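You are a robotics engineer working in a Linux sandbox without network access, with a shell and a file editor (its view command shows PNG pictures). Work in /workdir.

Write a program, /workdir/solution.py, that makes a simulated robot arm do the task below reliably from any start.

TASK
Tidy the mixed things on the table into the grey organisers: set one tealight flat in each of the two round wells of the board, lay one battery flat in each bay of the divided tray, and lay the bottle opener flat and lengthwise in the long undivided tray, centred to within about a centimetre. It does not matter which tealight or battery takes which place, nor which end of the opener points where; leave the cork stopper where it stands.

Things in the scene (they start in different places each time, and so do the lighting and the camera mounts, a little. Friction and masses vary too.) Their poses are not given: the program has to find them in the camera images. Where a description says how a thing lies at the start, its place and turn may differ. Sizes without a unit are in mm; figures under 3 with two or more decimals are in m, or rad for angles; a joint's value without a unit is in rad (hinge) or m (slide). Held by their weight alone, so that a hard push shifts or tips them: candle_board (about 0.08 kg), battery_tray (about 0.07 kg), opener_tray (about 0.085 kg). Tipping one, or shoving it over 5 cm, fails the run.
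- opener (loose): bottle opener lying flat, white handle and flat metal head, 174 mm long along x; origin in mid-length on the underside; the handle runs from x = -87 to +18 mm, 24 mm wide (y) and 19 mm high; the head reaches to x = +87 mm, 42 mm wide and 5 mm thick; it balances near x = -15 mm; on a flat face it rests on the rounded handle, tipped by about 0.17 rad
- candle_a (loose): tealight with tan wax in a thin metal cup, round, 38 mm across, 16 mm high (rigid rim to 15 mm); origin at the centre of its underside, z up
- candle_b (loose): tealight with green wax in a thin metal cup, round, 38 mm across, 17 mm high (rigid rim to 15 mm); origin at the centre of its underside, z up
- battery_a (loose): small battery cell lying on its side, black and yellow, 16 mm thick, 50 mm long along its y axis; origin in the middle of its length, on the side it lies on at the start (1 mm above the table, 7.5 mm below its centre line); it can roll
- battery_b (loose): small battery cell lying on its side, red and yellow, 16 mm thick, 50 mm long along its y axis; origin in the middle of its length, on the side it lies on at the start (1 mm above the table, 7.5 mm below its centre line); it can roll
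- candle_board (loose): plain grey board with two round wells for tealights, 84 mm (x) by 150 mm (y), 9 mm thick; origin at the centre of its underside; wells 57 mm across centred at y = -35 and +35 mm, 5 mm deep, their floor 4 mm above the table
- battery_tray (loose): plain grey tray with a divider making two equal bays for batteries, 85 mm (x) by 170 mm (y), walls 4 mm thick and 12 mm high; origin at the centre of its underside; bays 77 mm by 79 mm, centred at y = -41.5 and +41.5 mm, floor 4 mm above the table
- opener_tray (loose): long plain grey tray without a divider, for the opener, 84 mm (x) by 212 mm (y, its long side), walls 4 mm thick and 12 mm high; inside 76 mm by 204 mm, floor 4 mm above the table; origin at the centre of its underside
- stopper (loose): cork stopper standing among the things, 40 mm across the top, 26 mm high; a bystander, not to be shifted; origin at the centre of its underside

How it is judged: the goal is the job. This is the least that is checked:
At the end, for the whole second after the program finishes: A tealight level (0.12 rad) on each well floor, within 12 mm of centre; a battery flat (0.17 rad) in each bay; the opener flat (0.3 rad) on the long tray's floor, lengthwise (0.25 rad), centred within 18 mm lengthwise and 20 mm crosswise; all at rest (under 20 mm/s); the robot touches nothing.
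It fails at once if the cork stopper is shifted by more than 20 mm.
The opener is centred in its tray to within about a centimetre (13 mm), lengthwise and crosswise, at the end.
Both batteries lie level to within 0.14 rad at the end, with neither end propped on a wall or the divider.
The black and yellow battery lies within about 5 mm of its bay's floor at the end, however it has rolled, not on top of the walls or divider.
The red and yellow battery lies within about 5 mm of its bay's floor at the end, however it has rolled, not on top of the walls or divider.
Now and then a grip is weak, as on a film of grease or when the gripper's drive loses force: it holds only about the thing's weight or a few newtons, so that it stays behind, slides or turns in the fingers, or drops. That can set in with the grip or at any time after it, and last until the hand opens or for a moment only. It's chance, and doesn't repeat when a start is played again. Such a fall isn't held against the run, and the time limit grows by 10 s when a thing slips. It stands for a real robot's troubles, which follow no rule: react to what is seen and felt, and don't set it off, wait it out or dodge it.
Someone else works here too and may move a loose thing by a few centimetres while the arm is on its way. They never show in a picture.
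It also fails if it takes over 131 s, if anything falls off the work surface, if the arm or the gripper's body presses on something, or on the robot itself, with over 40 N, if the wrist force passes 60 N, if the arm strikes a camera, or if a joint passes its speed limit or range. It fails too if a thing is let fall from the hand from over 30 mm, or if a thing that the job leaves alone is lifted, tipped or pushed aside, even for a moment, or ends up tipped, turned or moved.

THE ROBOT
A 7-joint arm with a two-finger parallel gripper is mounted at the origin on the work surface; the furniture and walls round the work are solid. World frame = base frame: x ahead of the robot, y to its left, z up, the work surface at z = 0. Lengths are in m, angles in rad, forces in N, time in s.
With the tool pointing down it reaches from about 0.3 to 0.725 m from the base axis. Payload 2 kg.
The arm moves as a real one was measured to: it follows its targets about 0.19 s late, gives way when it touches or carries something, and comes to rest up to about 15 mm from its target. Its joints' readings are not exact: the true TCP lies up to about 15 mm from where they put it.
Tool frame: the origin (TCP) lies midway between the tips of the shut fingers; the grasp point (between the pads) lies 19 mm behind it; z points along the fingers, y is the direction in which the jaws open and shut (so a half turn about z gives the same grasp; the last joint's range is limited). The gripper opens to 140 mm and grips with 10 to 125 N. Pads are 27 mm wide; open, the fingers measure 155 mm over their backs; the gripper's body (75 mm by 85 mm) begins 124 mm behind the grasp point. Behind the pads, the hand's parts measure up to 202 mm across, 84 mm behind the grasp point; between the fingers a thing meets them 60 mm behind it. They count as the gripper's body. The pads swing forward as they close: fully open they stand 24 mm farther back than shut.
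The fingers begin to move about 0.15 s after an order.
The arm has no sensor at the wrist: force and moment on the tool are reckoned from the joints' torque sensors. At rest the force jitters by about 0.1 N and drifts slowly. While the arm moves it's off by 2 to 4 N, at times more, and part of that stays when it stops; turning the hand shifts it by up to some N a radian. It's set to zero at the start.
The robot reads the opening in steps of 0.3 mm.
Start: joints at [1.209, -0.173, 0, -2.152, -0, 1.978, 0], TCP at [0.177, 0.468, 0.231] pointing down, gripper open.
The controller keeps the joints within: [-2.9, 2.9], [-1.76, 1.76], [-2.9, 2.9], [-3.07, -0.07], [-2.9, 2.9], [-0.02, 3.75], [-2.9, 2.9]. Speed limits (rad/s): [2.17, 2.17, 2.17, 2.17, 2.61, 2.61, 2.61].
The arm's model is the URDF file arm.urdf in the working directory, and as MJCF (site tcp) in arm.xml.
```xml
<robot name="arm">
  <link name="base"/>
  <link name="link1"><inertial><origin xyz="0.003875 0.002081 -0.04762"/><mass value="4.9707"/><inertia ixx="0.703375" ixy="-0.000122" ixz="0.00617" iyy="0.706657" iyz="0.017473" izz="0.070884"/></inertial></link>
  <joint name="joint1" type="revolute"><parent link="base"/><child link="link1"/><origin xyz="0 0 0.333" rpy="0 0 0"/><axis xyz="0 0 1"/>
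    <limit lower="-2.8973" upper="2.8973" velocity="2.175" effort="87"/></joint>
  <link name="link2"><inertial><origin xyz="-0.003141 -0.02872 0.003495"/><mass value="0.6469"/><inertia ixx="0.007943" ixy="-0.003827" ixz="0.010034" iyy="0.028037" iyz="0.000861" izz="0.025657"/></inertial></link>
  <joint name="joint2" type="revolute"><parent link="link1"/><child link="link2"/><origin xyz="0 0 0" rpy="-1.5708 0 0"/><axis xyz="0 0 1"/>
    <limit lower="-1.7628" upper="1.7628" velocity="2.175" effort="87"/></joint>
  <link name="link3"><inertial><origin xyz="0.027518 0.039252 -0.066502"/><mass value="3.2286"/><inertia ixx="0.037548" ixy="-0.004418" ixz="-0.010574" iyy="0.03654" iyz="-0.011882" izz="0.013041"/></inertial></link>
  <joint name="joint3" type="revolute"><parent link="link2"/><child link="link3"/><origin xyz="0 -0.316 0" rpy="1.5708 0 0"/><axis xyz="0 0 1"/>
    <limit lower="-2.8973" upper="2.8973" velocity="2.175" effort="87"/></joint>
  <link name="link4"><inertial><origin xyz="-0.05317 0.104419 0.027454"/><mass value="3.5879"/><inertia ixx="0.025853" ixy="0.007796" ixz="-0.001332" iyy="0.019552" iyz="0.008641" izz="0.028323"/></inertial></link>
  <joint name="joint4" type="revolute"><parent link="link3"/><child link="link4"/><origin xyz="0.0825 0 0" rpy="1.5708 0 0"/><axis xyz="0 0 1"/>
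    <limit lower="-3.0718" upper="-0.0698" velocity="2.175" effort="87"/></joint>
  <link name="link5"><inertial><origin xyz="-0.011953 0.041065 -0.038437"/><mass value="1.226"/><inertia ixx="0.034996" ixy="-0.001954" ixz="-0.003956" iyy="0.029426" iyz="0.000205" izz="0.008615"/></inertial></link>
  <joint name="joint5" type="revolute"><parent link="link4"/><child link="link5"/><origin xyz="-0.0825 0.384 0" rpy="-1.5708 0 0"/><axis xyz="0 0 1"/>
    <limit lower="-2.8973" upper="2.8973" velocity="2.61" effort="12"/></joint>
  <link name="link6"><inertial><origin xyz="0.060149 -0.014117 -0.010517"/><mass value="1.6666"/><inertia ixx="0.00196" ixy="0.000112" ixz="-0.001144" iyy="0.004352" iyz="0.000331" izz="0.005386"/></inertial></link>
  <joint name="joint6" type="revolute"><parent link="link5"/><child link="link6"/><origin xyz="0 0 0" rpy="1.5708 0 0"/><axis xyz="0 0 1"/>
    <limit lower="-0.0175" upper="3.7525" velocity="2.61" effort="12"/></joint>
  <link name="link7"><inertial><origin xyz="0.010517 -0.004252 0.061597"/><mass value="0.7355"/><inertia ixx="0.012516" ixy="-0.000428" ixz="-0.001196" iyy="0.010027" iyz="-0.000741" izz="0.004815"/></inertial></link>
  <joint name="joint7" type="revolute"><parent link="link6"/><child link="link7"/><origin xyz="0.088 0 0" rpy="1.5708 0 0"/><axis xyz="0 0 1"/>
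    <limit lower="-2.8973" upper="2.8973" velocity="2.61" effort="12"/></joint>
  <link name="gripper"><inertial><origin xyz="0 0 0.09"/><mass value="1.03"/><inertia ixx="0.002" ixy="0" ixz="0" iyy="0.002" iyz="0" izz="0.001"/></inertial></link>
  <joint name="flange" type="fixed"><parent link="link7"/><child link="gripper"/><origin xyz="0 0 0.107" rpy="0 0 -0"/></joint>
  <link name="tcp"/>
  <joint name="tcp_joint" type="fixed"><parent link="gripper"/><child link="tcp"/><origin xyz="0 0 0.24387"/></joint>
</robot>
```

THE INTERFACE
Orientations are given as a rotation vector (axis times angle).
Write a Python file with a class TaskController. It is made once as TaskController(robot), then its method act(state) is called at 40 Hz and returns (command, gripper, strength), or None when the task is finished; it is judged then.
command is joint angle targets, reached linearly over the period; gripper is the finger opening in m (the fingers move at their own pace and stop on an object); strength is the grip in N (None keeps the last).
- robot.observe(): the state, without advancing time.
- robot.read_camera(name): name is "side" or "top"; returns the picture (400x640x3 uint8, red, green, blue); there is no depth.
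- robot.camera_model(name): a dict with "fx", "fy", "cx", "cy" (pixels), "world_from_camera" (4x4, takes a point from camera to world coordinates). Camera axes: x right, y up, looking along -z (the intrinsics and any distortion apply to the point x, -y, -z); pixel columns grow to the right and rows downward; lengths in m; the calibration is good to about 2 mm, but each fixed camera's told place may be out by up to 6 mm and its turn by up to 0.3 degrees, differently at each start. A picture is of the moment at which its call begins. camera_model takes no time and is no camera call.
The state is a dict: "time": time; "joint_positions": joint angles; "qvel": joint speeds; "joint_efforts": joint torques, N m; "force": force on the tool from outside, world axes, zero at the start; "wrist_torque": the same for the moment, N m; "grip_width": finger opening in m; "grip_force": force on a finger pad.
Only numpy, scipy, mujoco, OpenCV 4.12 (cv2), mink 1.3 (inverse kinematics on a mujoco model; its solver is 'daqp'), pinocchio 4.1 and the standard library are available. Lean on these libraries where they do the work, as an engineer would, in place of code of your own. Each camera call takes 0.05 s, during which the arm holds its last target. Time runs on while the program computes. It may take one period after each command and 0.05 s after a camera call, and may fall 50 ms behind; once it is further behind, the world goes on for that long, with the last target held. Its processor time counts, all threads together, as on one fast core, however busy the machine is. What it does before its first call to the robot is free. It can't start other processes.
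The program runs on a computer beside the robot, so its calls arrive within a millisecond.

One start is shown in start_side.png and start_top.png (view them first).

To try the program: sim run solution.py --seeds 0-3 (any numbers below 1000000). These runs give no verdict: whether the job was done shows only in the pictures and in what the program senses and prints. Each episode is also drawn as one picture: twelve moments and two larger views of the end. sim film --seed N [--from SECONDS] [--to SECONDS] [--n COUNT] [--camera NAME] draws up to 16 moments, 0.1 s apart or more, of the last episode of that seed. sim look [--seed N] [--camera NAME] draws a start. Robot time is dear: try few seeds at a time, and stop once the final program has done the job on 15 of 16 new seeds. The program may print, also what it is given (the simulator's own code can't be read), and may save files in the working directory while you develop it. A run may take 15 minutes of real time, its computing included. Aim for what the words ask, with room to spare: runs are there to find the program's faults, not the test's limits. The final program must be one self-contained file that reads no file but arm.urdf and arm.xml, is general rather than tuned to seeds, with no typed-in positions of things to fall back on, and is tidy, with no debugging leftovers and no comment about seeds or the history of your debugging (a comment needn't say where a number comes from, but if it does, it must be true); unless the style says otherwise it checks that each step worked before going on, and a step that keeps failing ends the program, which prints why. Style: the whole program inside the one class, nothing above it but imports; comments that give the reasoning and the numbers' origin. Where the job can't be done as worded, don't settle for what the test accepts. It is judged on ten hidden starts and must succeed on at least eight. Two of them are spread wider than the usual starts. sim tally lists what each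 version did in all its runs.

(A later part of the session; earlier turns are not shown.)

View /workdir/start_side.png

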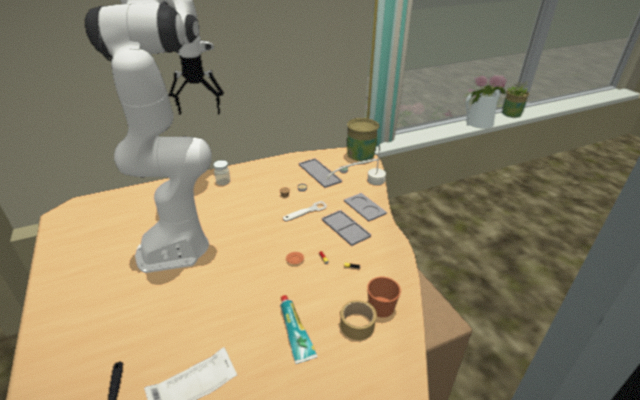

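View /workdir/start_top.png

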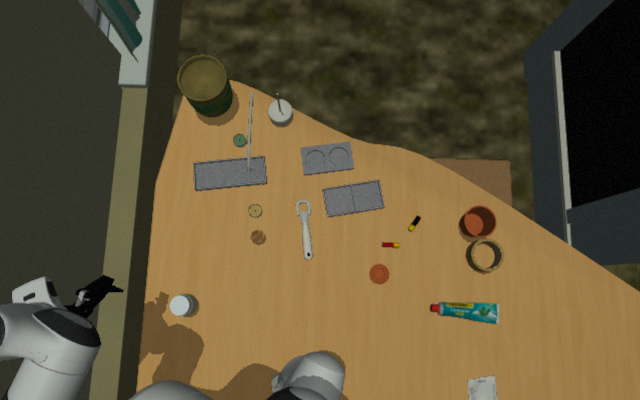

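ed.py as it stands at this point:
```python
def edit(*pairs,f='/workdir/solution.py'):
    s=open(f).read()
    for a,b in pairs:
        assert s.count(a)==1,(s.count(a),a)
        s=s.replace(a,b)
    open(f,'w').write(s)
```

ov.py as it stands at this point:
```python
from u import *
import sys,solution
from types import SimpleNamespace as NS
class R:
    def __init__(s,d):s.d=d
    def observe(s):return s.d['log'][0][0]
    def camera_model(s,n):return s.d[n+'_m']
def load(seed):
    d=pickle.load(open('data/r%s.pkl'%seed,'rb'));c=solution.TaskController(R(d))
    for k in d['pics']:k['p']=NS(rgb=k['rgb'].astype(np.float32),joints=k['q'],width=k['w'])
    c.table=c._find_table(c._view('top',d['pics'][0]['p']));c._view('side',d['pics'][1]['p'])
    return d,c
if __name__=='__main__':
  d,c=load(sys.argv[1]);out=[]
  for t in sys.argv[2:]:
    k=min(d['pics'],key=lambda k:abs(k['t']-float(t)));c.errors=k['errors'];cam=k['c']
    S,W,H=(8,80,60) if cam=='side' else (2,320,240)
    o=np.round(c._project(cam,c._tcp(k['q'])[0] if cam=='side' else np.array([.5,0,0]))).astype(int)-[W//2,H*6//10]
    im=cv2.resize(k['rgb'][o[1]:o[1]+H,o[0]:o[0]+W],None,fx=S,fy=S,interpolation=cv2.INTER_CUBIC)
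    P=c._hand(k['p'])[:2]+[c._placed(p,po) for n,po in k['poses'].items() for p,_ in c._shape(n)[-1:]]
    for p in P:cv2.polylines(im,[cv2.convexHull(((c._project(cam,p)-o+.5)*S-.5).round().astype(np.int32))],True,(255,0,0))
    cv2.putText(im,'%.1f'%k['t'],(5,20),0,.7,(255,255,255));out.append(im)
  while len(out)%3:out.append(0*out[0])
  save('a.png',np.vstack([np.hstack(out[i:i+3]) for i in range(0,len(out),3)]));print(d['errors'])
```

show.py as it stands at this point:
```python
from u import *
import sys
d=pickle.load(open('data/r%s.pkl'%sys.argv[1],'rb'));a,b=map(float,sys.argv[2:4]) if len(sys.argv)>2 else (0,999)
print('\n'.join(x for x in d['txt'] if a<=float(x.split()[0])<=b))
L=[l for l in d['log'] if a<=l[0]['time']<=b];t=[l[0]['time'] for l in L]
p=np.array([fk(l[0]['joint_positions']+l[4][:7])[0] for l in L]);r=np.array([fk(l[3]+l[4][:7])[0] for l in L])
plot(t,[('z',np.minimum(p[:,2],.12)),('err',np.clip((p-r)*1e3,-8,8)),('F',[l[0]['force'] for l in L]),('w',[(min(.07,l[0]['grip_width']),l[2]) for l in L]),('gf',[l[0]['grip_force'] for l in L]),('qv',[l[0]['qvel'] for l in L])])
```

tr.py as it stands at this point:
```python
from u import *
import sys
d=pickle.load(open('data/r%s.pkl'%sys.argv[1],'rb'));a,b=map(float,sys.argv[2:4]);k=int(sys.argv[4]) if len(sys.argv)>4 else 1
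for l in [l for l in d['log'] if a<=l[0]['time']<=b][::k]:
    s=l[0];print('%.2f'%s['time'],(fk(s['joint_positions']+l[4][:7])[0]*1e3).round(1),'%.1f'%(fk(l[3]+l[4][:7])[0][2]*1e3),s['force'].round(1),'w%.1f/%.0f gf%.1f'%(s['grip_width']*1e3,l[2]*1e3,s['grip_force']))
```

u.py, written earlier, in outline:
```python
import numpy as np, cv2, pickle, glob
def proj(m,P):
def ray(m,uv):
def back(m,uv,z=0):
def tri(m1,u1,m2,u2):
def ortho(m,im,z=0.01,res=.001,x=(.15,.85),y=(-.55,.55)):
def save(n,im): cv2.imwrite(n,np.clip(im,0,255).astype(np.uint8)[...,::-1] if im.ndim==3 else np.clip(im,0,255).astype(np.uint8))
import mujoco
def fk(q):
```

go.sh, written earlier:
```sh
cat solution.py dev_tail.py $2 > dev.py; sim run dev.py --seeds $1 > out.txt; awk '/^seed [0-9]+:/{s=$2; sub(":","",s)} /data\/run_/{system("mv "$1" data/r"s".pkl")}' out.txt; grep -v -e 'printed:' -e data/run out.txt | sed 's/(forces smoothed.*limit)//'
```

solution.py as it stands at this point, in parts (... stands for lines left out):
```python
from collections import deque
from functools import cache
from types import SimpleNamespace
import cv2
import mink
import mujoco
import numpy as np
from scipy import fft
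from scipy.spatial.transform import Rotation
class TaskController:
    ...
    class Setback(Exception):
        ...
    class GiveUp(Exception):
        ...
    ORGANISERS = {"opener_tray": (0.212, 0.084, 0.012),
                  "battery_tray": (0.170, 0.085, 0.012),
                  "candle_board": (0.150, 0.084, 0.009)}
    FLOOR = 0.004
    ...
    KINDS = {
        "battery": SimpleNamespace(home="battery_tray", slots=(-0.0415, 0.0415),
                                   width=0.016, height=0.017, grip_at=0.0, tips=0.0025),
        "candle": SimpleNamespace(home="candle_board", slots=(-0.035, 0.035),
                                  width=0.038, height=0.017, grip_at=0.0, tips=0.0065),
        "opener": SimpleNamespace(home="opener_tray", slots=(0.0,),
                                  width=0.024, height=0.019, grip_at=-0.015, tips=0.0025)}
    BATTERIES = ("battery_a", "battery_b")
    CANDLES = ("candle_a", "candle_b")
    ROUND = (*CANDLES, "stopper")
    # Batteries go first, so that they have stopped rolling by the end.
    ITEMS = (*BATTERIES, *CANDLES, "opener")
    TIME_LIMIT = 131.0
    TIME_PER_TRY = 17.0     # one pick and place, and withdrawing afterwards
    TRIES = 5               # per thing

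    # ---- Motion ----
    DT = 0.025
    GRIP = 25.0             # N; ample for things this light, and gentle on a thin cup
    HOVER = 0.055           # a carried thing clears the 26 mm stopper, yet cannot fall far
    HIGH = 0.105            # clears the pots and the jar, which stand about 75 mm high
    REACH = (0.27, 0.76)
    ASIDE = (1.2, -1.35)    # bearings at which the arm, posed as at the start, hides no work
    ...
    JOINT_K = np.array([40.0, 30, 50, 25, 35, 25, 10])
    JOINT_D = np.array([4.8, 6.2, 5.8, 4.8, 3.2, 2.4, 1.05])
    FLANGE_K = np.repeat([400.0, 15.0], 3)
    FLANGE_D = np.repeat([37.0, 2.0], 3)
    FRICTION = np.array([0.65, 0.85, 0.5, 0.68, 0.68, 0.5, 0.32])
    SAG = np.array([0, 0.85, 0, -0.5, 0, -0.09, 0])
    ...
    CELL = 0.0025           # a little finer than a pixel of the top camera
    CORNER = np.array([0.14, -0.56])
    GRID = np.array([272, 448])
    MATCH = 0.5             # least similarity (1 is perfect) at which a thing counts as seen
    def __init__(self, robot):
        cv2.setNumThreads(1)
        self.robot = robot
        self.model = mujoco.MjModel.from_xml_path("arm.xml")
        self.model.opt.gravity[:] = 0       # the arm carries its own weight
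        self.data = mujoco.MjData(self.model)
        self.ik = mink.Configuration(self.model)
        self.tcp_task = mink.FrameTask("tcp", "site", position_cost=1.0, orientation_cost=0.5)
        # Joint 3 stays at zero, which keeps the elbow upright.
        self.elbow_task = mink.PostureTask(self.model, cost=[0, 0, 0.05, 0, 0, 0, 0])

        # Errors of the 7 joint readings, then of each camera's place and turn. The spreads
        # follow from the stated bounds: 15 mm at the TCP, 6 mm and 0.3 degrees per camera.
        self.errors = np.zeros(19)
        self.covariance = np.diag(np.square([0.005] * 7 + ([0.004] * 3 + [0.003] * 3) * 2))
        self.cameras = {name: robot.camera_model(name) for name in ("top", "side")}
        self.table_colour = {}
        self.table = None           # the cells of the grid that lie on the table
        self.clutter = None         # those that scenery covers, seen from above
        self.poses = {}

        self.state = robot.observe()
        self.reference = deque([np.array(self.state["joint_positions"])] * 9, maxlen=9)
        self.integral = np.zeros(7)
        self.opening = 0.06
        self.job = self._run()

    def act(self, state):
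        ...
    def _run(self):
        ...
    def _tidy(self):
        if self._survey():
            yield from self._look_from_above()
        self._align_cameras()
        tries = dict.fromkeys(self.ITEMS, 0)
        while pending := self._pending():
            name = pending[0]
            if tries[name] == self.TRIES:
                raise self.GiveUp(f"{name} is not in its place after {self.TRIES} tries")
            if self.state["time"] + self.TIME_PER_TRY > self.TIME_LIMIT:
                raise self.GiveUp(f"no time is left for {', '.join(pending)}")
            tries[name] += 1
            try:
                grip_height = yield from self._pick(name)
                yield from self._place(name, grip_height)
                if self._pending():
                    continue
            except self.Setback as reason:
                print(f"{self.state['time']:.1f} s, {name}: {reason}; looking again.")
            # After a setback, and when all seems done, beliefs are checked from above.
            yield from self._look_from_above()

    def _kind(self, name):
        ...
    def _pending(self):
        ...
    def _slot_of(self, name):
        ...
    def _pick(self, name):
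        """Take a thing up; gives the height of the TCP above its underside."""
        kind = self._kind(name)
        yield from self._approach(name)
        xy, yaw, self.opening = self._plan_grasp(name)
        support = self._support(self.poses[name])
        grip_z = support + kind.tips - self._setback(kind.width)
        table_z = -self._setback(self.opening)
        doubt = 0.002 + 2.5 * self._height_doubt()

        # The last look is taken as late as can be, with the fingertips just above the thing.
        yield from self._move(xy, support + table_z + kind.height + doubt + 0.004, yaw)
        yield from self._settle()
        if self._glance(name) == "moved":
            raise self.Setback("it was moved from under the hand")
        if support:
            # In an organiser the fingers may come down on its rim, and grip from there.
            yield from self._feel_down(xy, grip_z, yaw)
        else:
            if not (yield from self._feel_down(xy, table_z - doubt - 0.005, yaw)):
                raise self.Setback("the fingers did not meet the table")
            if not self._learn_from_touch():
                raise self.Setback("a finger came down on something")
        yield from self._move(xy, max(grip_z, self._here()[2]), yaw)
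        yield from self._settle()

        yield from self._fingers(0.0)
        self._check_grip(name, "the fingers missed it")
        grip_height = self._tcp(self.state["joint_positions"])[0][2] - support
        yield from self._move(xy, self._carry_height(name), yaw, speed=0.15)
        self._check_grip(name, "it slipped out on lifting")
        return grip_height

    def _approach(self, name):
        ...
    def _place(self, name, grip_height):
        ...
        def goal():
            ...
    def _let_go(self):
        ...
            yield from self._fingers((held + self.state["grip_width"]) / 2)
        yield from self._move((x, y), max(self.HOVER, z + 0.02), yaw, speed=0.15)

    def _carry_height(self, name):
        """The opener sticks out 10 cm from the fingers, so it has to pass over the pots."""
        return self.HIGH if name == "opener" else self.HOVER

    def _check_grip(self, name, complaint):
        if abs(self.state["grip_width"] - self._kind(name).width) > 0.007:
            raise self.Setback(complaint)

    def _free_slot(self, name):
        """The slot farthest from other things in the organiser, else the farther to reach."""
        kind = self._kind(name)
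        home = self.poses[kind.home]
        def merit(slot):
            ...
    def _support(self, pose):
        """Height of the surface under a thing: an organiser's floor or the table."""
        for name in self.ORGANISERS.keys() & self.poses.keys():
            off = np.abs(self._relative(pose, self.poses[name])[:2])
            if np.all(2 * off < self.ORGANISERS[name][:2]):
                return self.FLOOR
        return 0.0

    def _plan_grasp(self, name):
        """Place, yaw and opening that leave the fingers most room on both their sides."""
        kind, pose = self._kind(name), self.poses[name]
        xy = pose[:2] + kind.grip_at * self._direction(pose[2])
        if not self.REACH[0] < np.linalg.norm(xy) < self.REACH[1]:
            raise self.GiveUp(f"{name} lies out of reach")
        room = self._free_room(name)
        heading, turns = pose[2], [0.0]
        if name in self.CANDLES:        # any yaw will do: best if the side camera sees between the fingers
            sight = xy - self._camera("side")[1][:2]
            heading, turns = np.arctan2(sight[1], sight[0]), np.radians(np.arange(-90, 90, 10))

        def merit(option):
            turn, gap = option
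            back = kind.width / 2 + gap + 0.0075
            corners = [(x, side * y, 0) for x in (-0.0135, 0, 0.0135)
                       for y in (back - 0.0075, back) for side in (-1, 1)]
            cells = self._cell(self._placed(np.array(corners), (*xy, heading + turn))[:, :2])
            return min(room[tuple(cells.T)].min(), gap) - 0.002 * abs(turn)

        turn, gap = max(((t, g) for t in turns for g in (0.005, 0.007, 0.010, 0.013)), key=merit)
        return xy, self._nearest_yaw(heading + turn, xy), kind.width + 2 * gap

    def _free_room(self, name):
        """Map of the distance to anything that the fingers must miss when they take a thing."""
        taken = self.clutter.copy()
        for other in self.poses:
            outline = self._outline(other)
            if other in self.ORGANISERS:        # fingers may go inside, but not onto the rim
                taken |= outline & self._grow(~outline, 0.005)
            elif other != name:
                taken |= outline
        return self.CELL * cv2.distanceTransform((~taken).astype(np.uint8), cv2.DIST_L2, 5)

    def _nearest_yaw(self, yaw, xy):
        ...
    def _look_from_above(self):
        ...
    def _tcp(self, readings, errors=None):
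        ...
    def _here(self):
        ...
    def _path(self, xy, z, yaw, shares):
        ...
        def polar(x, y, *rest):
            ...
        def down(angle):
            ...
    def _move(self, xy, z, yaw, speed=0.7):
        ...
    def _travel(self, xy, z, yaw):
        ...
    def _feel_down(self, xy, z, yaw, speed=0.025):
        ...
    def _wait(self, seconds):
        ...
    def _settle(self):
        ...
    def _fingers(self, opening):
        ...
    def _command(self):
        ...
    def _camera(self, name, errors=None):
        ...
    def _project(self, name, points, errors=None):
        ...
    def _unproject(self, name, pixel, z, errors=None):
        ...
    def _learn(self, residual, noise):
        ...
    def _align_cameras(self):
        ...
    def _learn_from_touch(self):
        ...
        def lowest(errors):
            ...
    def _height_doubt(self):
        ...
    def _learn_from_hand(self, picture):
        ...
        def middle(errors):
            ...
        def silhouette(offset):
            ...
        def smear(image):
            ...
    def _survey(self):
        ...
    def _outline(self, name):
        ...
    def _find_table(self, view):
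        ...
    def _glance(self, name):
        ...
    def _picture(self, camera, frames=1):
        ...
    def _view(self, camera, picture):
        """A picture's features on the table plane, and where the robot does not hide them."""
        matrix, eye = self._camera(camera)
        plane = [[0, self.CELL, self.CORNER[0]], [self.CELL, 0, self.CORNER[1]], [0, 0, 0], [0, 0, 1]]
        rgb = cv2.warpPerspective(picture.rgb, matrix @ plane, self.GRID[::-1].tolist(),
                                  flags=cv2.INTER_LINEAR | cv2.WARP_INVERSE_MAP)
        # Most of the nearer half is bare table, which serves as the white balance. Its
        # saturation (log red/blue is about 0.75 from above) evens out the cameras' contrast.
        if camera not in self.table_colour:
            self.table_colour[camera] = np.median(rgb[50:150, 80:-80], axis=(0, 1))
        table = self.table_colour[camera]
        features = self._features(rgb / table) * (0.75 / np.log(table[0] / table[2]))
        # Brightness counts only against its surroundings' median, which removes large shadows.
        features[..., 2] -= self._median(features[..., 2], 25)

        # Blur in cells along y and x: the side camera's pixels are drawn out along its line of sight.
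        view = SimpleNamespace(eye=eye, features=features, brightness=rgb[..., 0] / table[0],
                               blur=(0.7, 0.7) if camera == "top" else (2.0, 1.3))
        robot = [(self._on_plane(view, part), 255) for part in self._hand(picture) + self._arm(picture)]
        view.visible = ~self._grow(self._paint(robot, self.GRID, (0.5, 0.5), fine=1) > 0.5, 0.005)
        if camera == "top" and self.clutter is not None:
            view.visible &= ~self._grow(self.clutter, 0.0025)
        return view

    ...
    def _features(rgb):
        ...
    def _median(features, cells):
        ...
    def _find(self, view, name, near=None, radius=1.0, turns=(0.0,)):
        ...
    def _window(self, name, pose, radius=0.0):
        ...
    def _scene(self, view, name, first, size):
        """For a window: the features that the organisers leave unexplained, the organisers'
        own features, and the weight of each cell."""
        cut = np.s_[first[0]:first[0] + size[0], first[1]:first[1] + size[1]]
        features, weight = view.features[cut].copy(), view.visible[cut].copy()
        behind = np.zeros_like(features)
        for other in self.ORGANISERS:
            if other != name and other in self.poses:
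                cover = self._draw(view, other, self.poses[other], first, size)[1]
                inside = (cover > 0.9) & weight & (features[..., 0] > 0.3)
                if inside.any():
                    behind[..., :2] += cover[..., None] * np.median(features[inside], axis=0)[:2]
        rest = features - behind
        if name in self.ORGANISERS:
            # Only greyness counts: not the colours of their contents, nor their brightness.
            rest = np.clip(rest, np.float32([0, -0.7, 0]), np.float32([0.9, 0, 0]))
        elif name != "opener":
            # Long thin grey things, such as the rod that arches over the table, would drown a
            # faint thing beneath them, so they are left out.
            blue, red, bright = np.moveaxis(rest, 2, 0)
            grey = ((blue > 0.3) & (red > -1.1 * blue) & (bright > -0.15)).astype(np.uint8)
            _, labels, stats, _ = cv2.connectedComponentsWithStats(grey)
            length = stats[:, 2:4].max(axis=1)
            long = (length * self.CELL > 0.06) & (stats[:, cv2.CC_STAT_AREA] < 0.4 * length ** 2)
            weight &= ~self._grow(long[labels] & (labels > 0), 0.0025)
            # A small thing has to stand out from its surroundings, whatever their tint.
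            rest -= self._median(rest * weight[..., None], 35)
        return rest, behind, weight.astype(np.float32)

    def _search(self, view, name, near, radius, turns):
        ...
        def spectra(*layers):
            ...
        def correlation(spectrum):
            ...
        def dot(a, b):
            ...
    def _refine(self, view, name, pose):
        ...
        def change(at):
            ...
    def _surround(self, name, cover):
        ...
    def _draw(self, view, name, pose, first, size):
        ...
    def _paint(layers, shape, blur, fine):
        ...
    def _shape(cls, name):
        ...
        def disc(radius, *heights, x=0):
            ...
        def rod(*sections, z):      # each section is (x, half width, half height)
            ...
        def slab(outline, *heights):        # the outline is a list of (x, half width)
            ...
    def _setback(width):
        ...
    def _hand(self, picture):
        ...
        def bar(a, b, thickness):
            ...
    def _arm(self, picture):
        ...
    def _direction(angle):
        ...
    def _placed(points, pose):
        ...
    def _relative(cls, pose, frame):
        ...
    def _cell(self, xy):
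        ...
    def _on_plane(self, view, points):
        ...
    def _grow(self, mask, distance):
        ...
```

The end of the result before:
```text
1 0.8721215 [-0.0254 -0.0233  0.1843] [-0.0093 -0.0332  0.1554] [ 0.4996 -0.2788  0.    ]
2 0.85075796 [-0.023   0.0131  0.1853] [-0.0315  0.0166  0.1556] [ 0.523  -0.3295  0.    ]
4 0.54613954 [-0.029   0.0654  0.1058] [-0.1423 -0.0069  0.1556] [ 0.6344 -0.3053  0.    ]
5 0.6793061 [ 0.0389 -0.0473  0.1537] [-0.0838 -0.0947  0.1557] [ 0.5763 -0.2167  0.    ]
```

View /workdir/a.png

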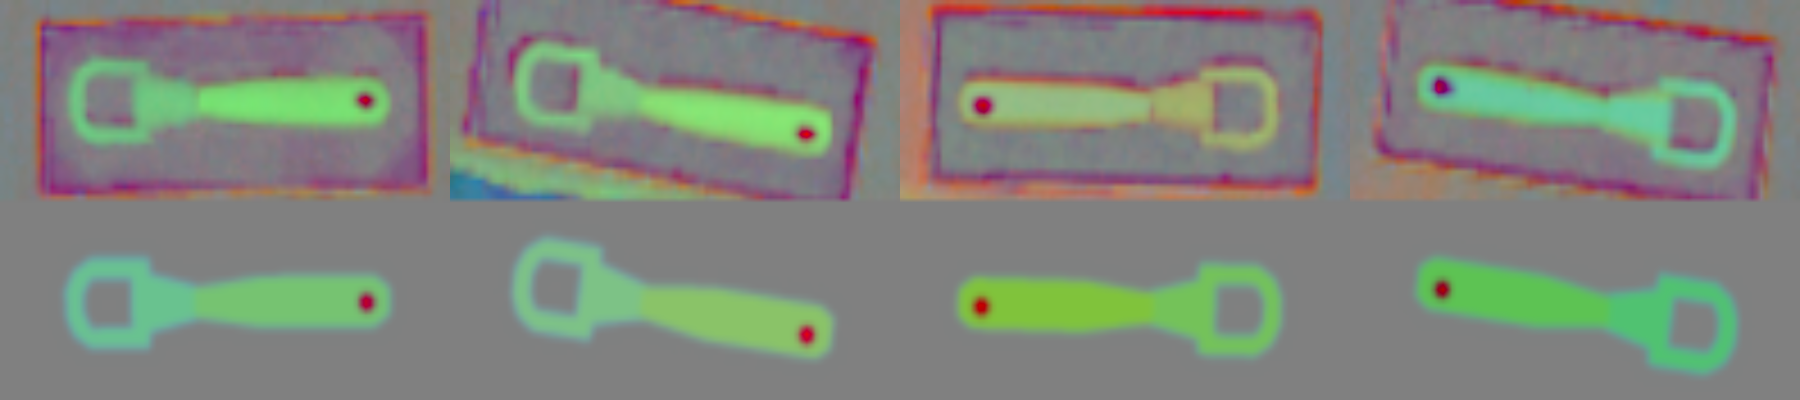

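```bash
cd /workdir; python3 - <<'E'
from ed import edit
edit(('''                if inside.any():
''','''                if name == "opener":    # white on grey shows by brightness only, so even out the tints
                    neutral = cover[..., None] * np.float32([0.49, -0.31])
                    features[..., :2] += neutral - cover[..., None] * features[..., :2]
                    behind[..., :2] += neutral
                elif inside.any():
'''),
('''        if camera == "top" and self.clutter is not None:
''','''        if camera == "side":        # beyond the table it sees a wall as grey as the organisers
            view.visible &= self.table
        elif self.clutter is not None:
'''),
('''        taken = self.clutter.copy()
''','''        # Specks and the thin rod, which offers no resistance, are not obstacles.
        taken = self._grow(~self._grow(~self.clutter, 0.0075), 0.0075)
'''),
('''        yield from self._move(xy, max(grip_z''','''        xy = self._grip_point(name)     # the touch has improved the calibration
        yield from self._move(xy, max(grip_z'''),
('''        xy = pose[:2] + kind.grip_at * self._direction(pose[2])
''','''        xy = self._grip_point(name)
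'''),
('''    def _plan_grasp(''','''    def _grip_point(self, name):
        pose = self.poses[name]
        return pose[:2] + self._kind(name).grip_at * self._direction(pose[2])

    def _plan_grasp('''),
("TIME_PER_TRY = 17.0     # one pick and place, and withdrawing afterwards","TIME_PER_SLIP = 10.0    # granted on top of that\n    TIME_PER_TRY = 14.0     # the least for a pick, a place and a look at the result"),
("self.TIME_PER_TRY > self.TIME_LIMIT","self.TIME_PER_TRY > self.deadline"),
("        self.job =","        self.deadline = self.TIME_LIMIT\n        self.job ="),
('''        self._check_grip(name, "the fingers missed it")
''','''        if not self._holds(name):
            raise self.Setback("the fingers did not close on it properly")
'''),
('''    def _check_grip(self, name, complaint):
        if abs(self.state["grip_width"] - self._kind(name).width) > 0.007:
''','''    def _holds(self, name):
        """The soft pads and the handle's taper make the opening read up to 4 mm small."""
        return -0.008 < self.state["grip_width"] - self._kind(name).width < 0.005

    def _check_grip(self, name, complaint):
        if not self._holds(name):
            self.deadline += self.TIME_PER_SLIP
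'''))
E
time sh go.sh 3-10
```

```text
seed 3: ran (81.26 s, 5.06 s of it while the program computed)
  peaks : {'wrist_N': 10.25, 'joint_speed': 0.71}; upsets: ['candle_a was moved 25 mm at 5.4 s']
    20.0 battery_b unseen
    31.8 candle_a moved
    48.6 candle_b unseen
    53.8 candle_b unseen
    54.4 candle_b unseen
    Done: all five things were seen in their places.
    ba(-0.6 1.0 0.01) bb(1.7 0.7 0.05) ca(0.6 0.8 0.00) cb(-0.1 0.8 0.00) or(0.2 -3.6 -0.04) 
seed 4: ran (68.68 s, 4.2 s of it while the program computed)
  peaks : {'wrist_N': 9.85, 'joint_speed': 0.73}
    18.5 battery_b unseen
    Done: all five things were seen in their places.
    ba(0.2 0.6 0.02) bb(0.7 0.5 0.02) ca(-0.4 1.1 -0.00) cb(-1.1 0.6 -0.00) or(-0.3 -2.2 -0.01) 
seed 5: ran (72.74 s, 3.37 s of it while the program computed)
  peaks : {'wrist_N': 9.18, 'joint_speed': 0.64}
    Done: all five things were seen in their places.
    ba(0.5 1.3 -0.01) bb(1.4 -0.4 -0.05) ca(-2.8 -0.2 -0.00) cb(-1.8 0.2 -0.00) or(0.8 -0.8 -0.01) 
seed 6: ran (65.95 s, 3.57 s of it while the program computed)
  peaks : {'wrist_N': 9.43, 'joint_speed': 0.62}
    Done: all five things were seen in their places.
    ba(2.8 1.8 0.01) bb(-2.7 0.5 -0.02) ca(-0.9 -2.1 0.00) cb(0.4 -1.3 0.00) or(0.5 -2.6 -0.01) 
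seed 7: ran (70.05 s, 3.17 s of it while the program computed)
  peaks : {'wrist_N': 8.5, 'joint_speed': 0.63}
    7.0 battery_a unseen
    Done: all five things were seen in their places.
    ba(2.7 1.2 -0.02) bb(0.6 0.3 0.03) ca(-0.2 -0.4 0.00) cb(-0.8 0.2 0.00) or(0.1 0.1 0.02) 
seed 8: ran (75.04 s, 3.27 s of it while the program computed)
  peaks : {'wrist_N': 11.25, 'joint_speed': 0.62}; upsets: ['candle_a was moved 16 mm at 11.3 s']
    5.5 battery_a unseen
    30.5 candle_a moved
    Done: all five things were seen in their places.
    ba(0.9 0.5 -0.04) bb(1.2 0.8 -0.01) ca(0.3 0.5 0.00) cb(-0.4 0.6 0.00) or(-0.3 -0.7 0.00) 
seed 9: ran (82.02 s, 3.54 s of it while the program computed)
  peaks : {'wrist_N': 9.68, 'joint_speed': 0.64}; upsets: ['candle_a was moved 22 mm at 28.0 s']
    17.5 battery_b unseen
    28.8 candle_a moved
    47.7 s, candle_b: it slipped out on lifting; looking again.
    61.8 s, candle_b: it touched down 4 mm too high; looking again.
    Done: all five things were seen in their places.
    ba(2.3 1.5 -0.05) bb(0.9 0.9 0.01) ca(-0.4 -0.0 -0.00) cb(1.2 -0.0 -0.00) or(0.1 -1.1 -0.01) 
seed 10: ran (72.45 s, 2.85 s of it while the program computed)
  peaks : {'wrist_N': 6.86, 'joint_speed': 0.62}
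    17.8 battery_b unseen
    22.9 battery_b unseen
    23.6 battery_b unseen
    Done: all five things were seen in their places.
    ba(-3.7 -0.4 -0.04) bb(-0.6 -1.3 0.04) ca(1.8 0.9 -0.00) cb(0.8 -0.5 -0.00) or(0.1 -0.0 0.00) 
seed 3 drawn, picture: /workdir/pics/film_38_3.png
seed 4 drawn, picture: /workdir/pics/film_38_4.png
seed 5 drawn, picture: /workdir/pics/film_38_5.png
seed 6 drawn, picture: /workdir/pics/film_38_6.png
seed 7 drawn, picture: /workdir/pics/film_38_7.png
seed 8 drawn, picture: /workdir/pics/film_38_8.png
seed 9 drawn, picture: /workdir/pics/film_38_9.png
seed 10 drawn, picture: /workdir/pics/film_38_10.png
8 run

real	6m44.510s
user	0m0.081s
sys	0m0.048s
```

```bash
cd /workdir; python3 ov.py 9 44 50 54 58 59.5 64; cp a.png b.png; python3 show.py 9 42 66 | grep -v 'learn \[.* .*\]'; python3 tr.py 9 59.8 61.3 2; python3 -c "
from u import *
for s in range(3,11):
    d=pickle.load(open('data/r%d.pkl'%s,'rb'))
    print(s,[x.split('learn')[1].strip() for x in d['txt'] if 'learn' in x and (len(x.split('[')[1].split())==1 or 'REF' in x)],[round(e[1]['grip_width']*1e3,1) for e in d['ev'] if e[0]==0], [x.split()[4] for x in d['txt'] if 'top opener ' in x][-1])
"
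```

View /workdir/b.png

View /workdir/a.png

```text
[ 0.0016  0.0059  0.004  -0.006   0.0015 -0.0017 -0.     -0.0029 -0.0007  0.0002 -0.0006  0.0024  0.0011  0.0039 -0.0002  0.0028 -0.0022  0.0005 -0.004 ]
43.3    find side candle_b 0.9 [-0.49 -0.59  0.  ]
43.3  glance candle_b there miss [-1.69  0.73  0.44]
44.4    find side candle_b 0.87 [-1.25 -1.47  0.  ]
44.4  glance candle_b there miss [ 2.91 -0.64 -0.91]
45.7    learn [0.15] 
47.0 fingers 0.0 35.56 24.47 [445.78 -88.46   5.99] [-0.19 -0.79 -1.3 ]
50.0    find top opener_tray 1.0 [-0.   -0.02  0.  ]
50.0    find top battery_tray 0.95 [0.05 0.01 0.  ]
50.0    find top candle_board 0.96 [ 0.03 -0.03 -0.  ]
50.0    find top battery_a 0.96 [-0.13 -0.08  0.01]
50.0    find top battery_b 0.97 [-0.05  0.14 -0.01]
50.0    find top candle_a 0.97 [ 0.06 -0.45  0.  ]
50.0    find top candle_b 0.99 [1.47 0.16 0.  ]
50.0    find top opener 0.97 [-0.01  0.03  0.  ]
50.0    find top stopper 0.85 [0.09 0.2  0.  ]
50.0 PICK candle_b
53.0    find side candle_b 0.9 [-0.07 -0.89  0.  ]
53.0  glance candle_b there miss [ 0.47 -0.55 -0.97]
53.6    find side candle_b 0.86 [-0.75 -1.62  0.  ]
53.6  glance candle_b there miss [-0.29 -0.37  0.24]
54.8    learn [0.21] 
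56.2 fingers 0.0 35.28 24.61 [447.44 -87.14   6.22] [ 0.45 -0.77 -2.49]
58.5    find side candle_board 0.91 [ 1.55  0.62 -0.01]
58.5  glance candle_board there miss [ 0.59 -1.02 -1.28]
59.7    find side candle_board 0.9 [ 1.45  1.22 -0.01]
59.7  glance candle_board there miss [-0.29  0.28 -0.79]
61.2 fingers 46.72 46.76 0.0 [ 546.93 -256.71   13.87] [-1.55 -0.07 -1.77]
63.9    find top opener_tray 1.0 [-0.   -0.01  0.  ]
63.9    find top battery_tray 0.95 [-0.05 -0.04  0.  ]
63.9    find top candle_board 0.95 [-0.   -0.01 -0.  ]
63.9    find top battery_a 0.96 [-0.09 -0.01 -0.  ]
63.9    find top battery_b 0.97 [-0.09  0.08 -0.  ]
63.9    find top candle_a 0.97 [-0.03  0.07  0.  ]
63.9    find top candle_b 0.91 [-0.03  1.29  0.  ]
63.9    find top opener 0.97 [ 0.04 -0.    0.  ]
63.9    find top stopper 0.85 [0.15 0.09 0.  ]
63.9 PICK opener
59.81 [ 546.2 -256.4   25.2] 25.7 [-0.7  1.1 -2. ] w34.7/0 gf28.5
59.86 [ 546.3 -256.5   25.3] 25.7 [-0.6  1.3 -1.8] w34.7/0 gf28.5
59.91 [ 546.4 -256.5   25.3] 25.7 [-1.   1.3 -1.7] w34.7/0 gf28.5
59.96 [ 546.4 -256.5   25.3] 25.7 [-0.9  1.4 -1.8] w34.7/0 gf28.5
60.01 [ 546.4 -256.5   25.3] 25.7 [-0.8  1.4 -1.8] w34.7/0 gf28.5
60.06 [ 546.4 -256.5   25.3] 25.7 [-0.7  1.3 -2. ] w34.7/0 gf28.5
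60.11 [ 546.4 -256.5   25.3] 25.7 [-0.9  1.3 -1.9] w34.7/0 gf28.5
60.16 [ 546.4 -256.5   25.3] 25.5 [-0.9  1.3 -2. ] w34.7/0 gf28.5
60.21 [ 546.3 -256.5   25.1] 24.7 [-0.8  1.1 -1.7] w34.7/0 gf28.5
60.26 [ 546.1 -256.4   24.7] 23.6 [-0.4  0.5 -0.9] w34.7/0 gf28.5
60.31 [ 545.8 -256.2   24. ] 22.3 [-0.3  0.1 -0.8] w34.7/0 gf28.4
60.36 [ 545.4 -256.1   23.2] 21.1 [-0.8  0.6 -0.3] w34.7/0 gf28.4
60.41 [ 545.3 -256.    22.1] 19.9 [-1.4 -0.1 -0.7] w34.7/0 gf28.4
60.46 [ 545.4 -256.    20.9] 18.6 [-1.7  0.7 -0.4] w34.7/0 gf28.4
60.51 [ 545.6 -256.1   19.4] 17.4 [-1.1  0.3 -1.2] w34.7/0 gf28.4
60.56 [ 545.8 -256.2   17.7] 16.2 [-0.3  1.1 -0.5] w34.7/0 gf28.4
60.61 [ 546.  -256.3   15.9] 14.9 [ 0.2  1.2 -1.4] w34.7/0 gf28.4
60.66 [ 546.1 -256.3   14.1] 13.7 [ 0.1  0.5 -1.5] w34.7/0 gf28.4
60.71 [ 546.5 -256.5   13.8] 13.6 [-1.   0.3  0.8] w34.7/0 gf28.6
60.76 [ 546.8 -256.7   13.8] 13.6 [-1.6  0.5  1.9] w34.7/0 gf28.7
60.81 [ 546.9 -256.7   13.9] 13.6 [-1.5  0.3  0.2] w34.7/0 gf28.6
60.86 [ 546.9 -256.7   13.9] 13.6 [-1.6  0.4  0.3] w34.7/0 gf28.6
60.91 [ 546.9 -256.7   13.9] 13.6 [-1.7  0.3  0.3] w34.7/47 gf28.6
60.96 [ 546.9 -256.7   13.9] 13.6 [-1.6  0.3  0.3] w34.7/47 gf28.6
61.01 [ 546.9 -256.7   13.9] 13.6 [-1.6  0.5  0.2] w34.7/47 gf28.6
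61.06 [ 546.9 -256.7   13.9] 13.6 [-1.3  0.3 -1.1] w38.9/47 gf0.0
61.11 [ 546.9 -256.7   13.9] 13.6 [-1.4 -0.1 -0.7] w46.2/47 gf0.0
61.16 [ 546.9 -256.7   13.9] 13.6 [-1.5  0.  -1.4] w46.8/47 gf0.0
61.21 [ 546.9 -256.7   13.9] 13.6 [-1.2 -0.2 -1.4] w46.8/47 gf0.0
61.26 [ 546.9 -256.7   13.9] 13.6 [-1.3 -0.2 -1.5] w46.8/47 gf0.0
3 ['[5.09]', '[-0.42]', '[-0.15]', '[0.85]', '[-0.35]'] [14.8, 14.8, 35.6, 35.6, 20.2] 0.56
4 ['[-0.57]', '[-0.]', '[-0.25]', '[0.48]', '[-0.36]'] [14.8, 14.8, 35.6, 35.3, 20.2] 0.53
5 ['[2.67]', '[-0.25]', '[0.25]', '[-0.51]', '[-0.4]'] [14.8, 14.8, 35.6, 35.3, 20.7] 0.57
6 ['[2.65]', '[0.8]', '[0.1]', '[-0.01]', '[-0.01]', '[0.1  1.46] REFUSED'] [14.8, 14.8, 35.6, 35.6, 20.7] 0.48
7 ['[3.55]', '[0.1]', '[0.42]', '[-0.13]', '[-0.17]'] [14.8, 14.8, 35.6, 35.6, 20.2] 0.56
8 ['[0.48]', '[0.93]', '[-0.2]', '[-0.14]', '[-0.24]'] [14.8, 14.8, 35.6, 35.3, 20.7] 0.65
9 ['[3.7]', '[0.21]', '[0.39]', '[0.15]', '[0.21]', '[0.21]'] [14.8, 14.8, 35.6, 35.6, 35.3, 20.4] 0.55
10 ['[3.26]', '[0.51]', '[0.08]', '[-0.27]', '[-0.31]'] [14.8, 14.8, 35.6, 35.6, 20.4] 0.87
```

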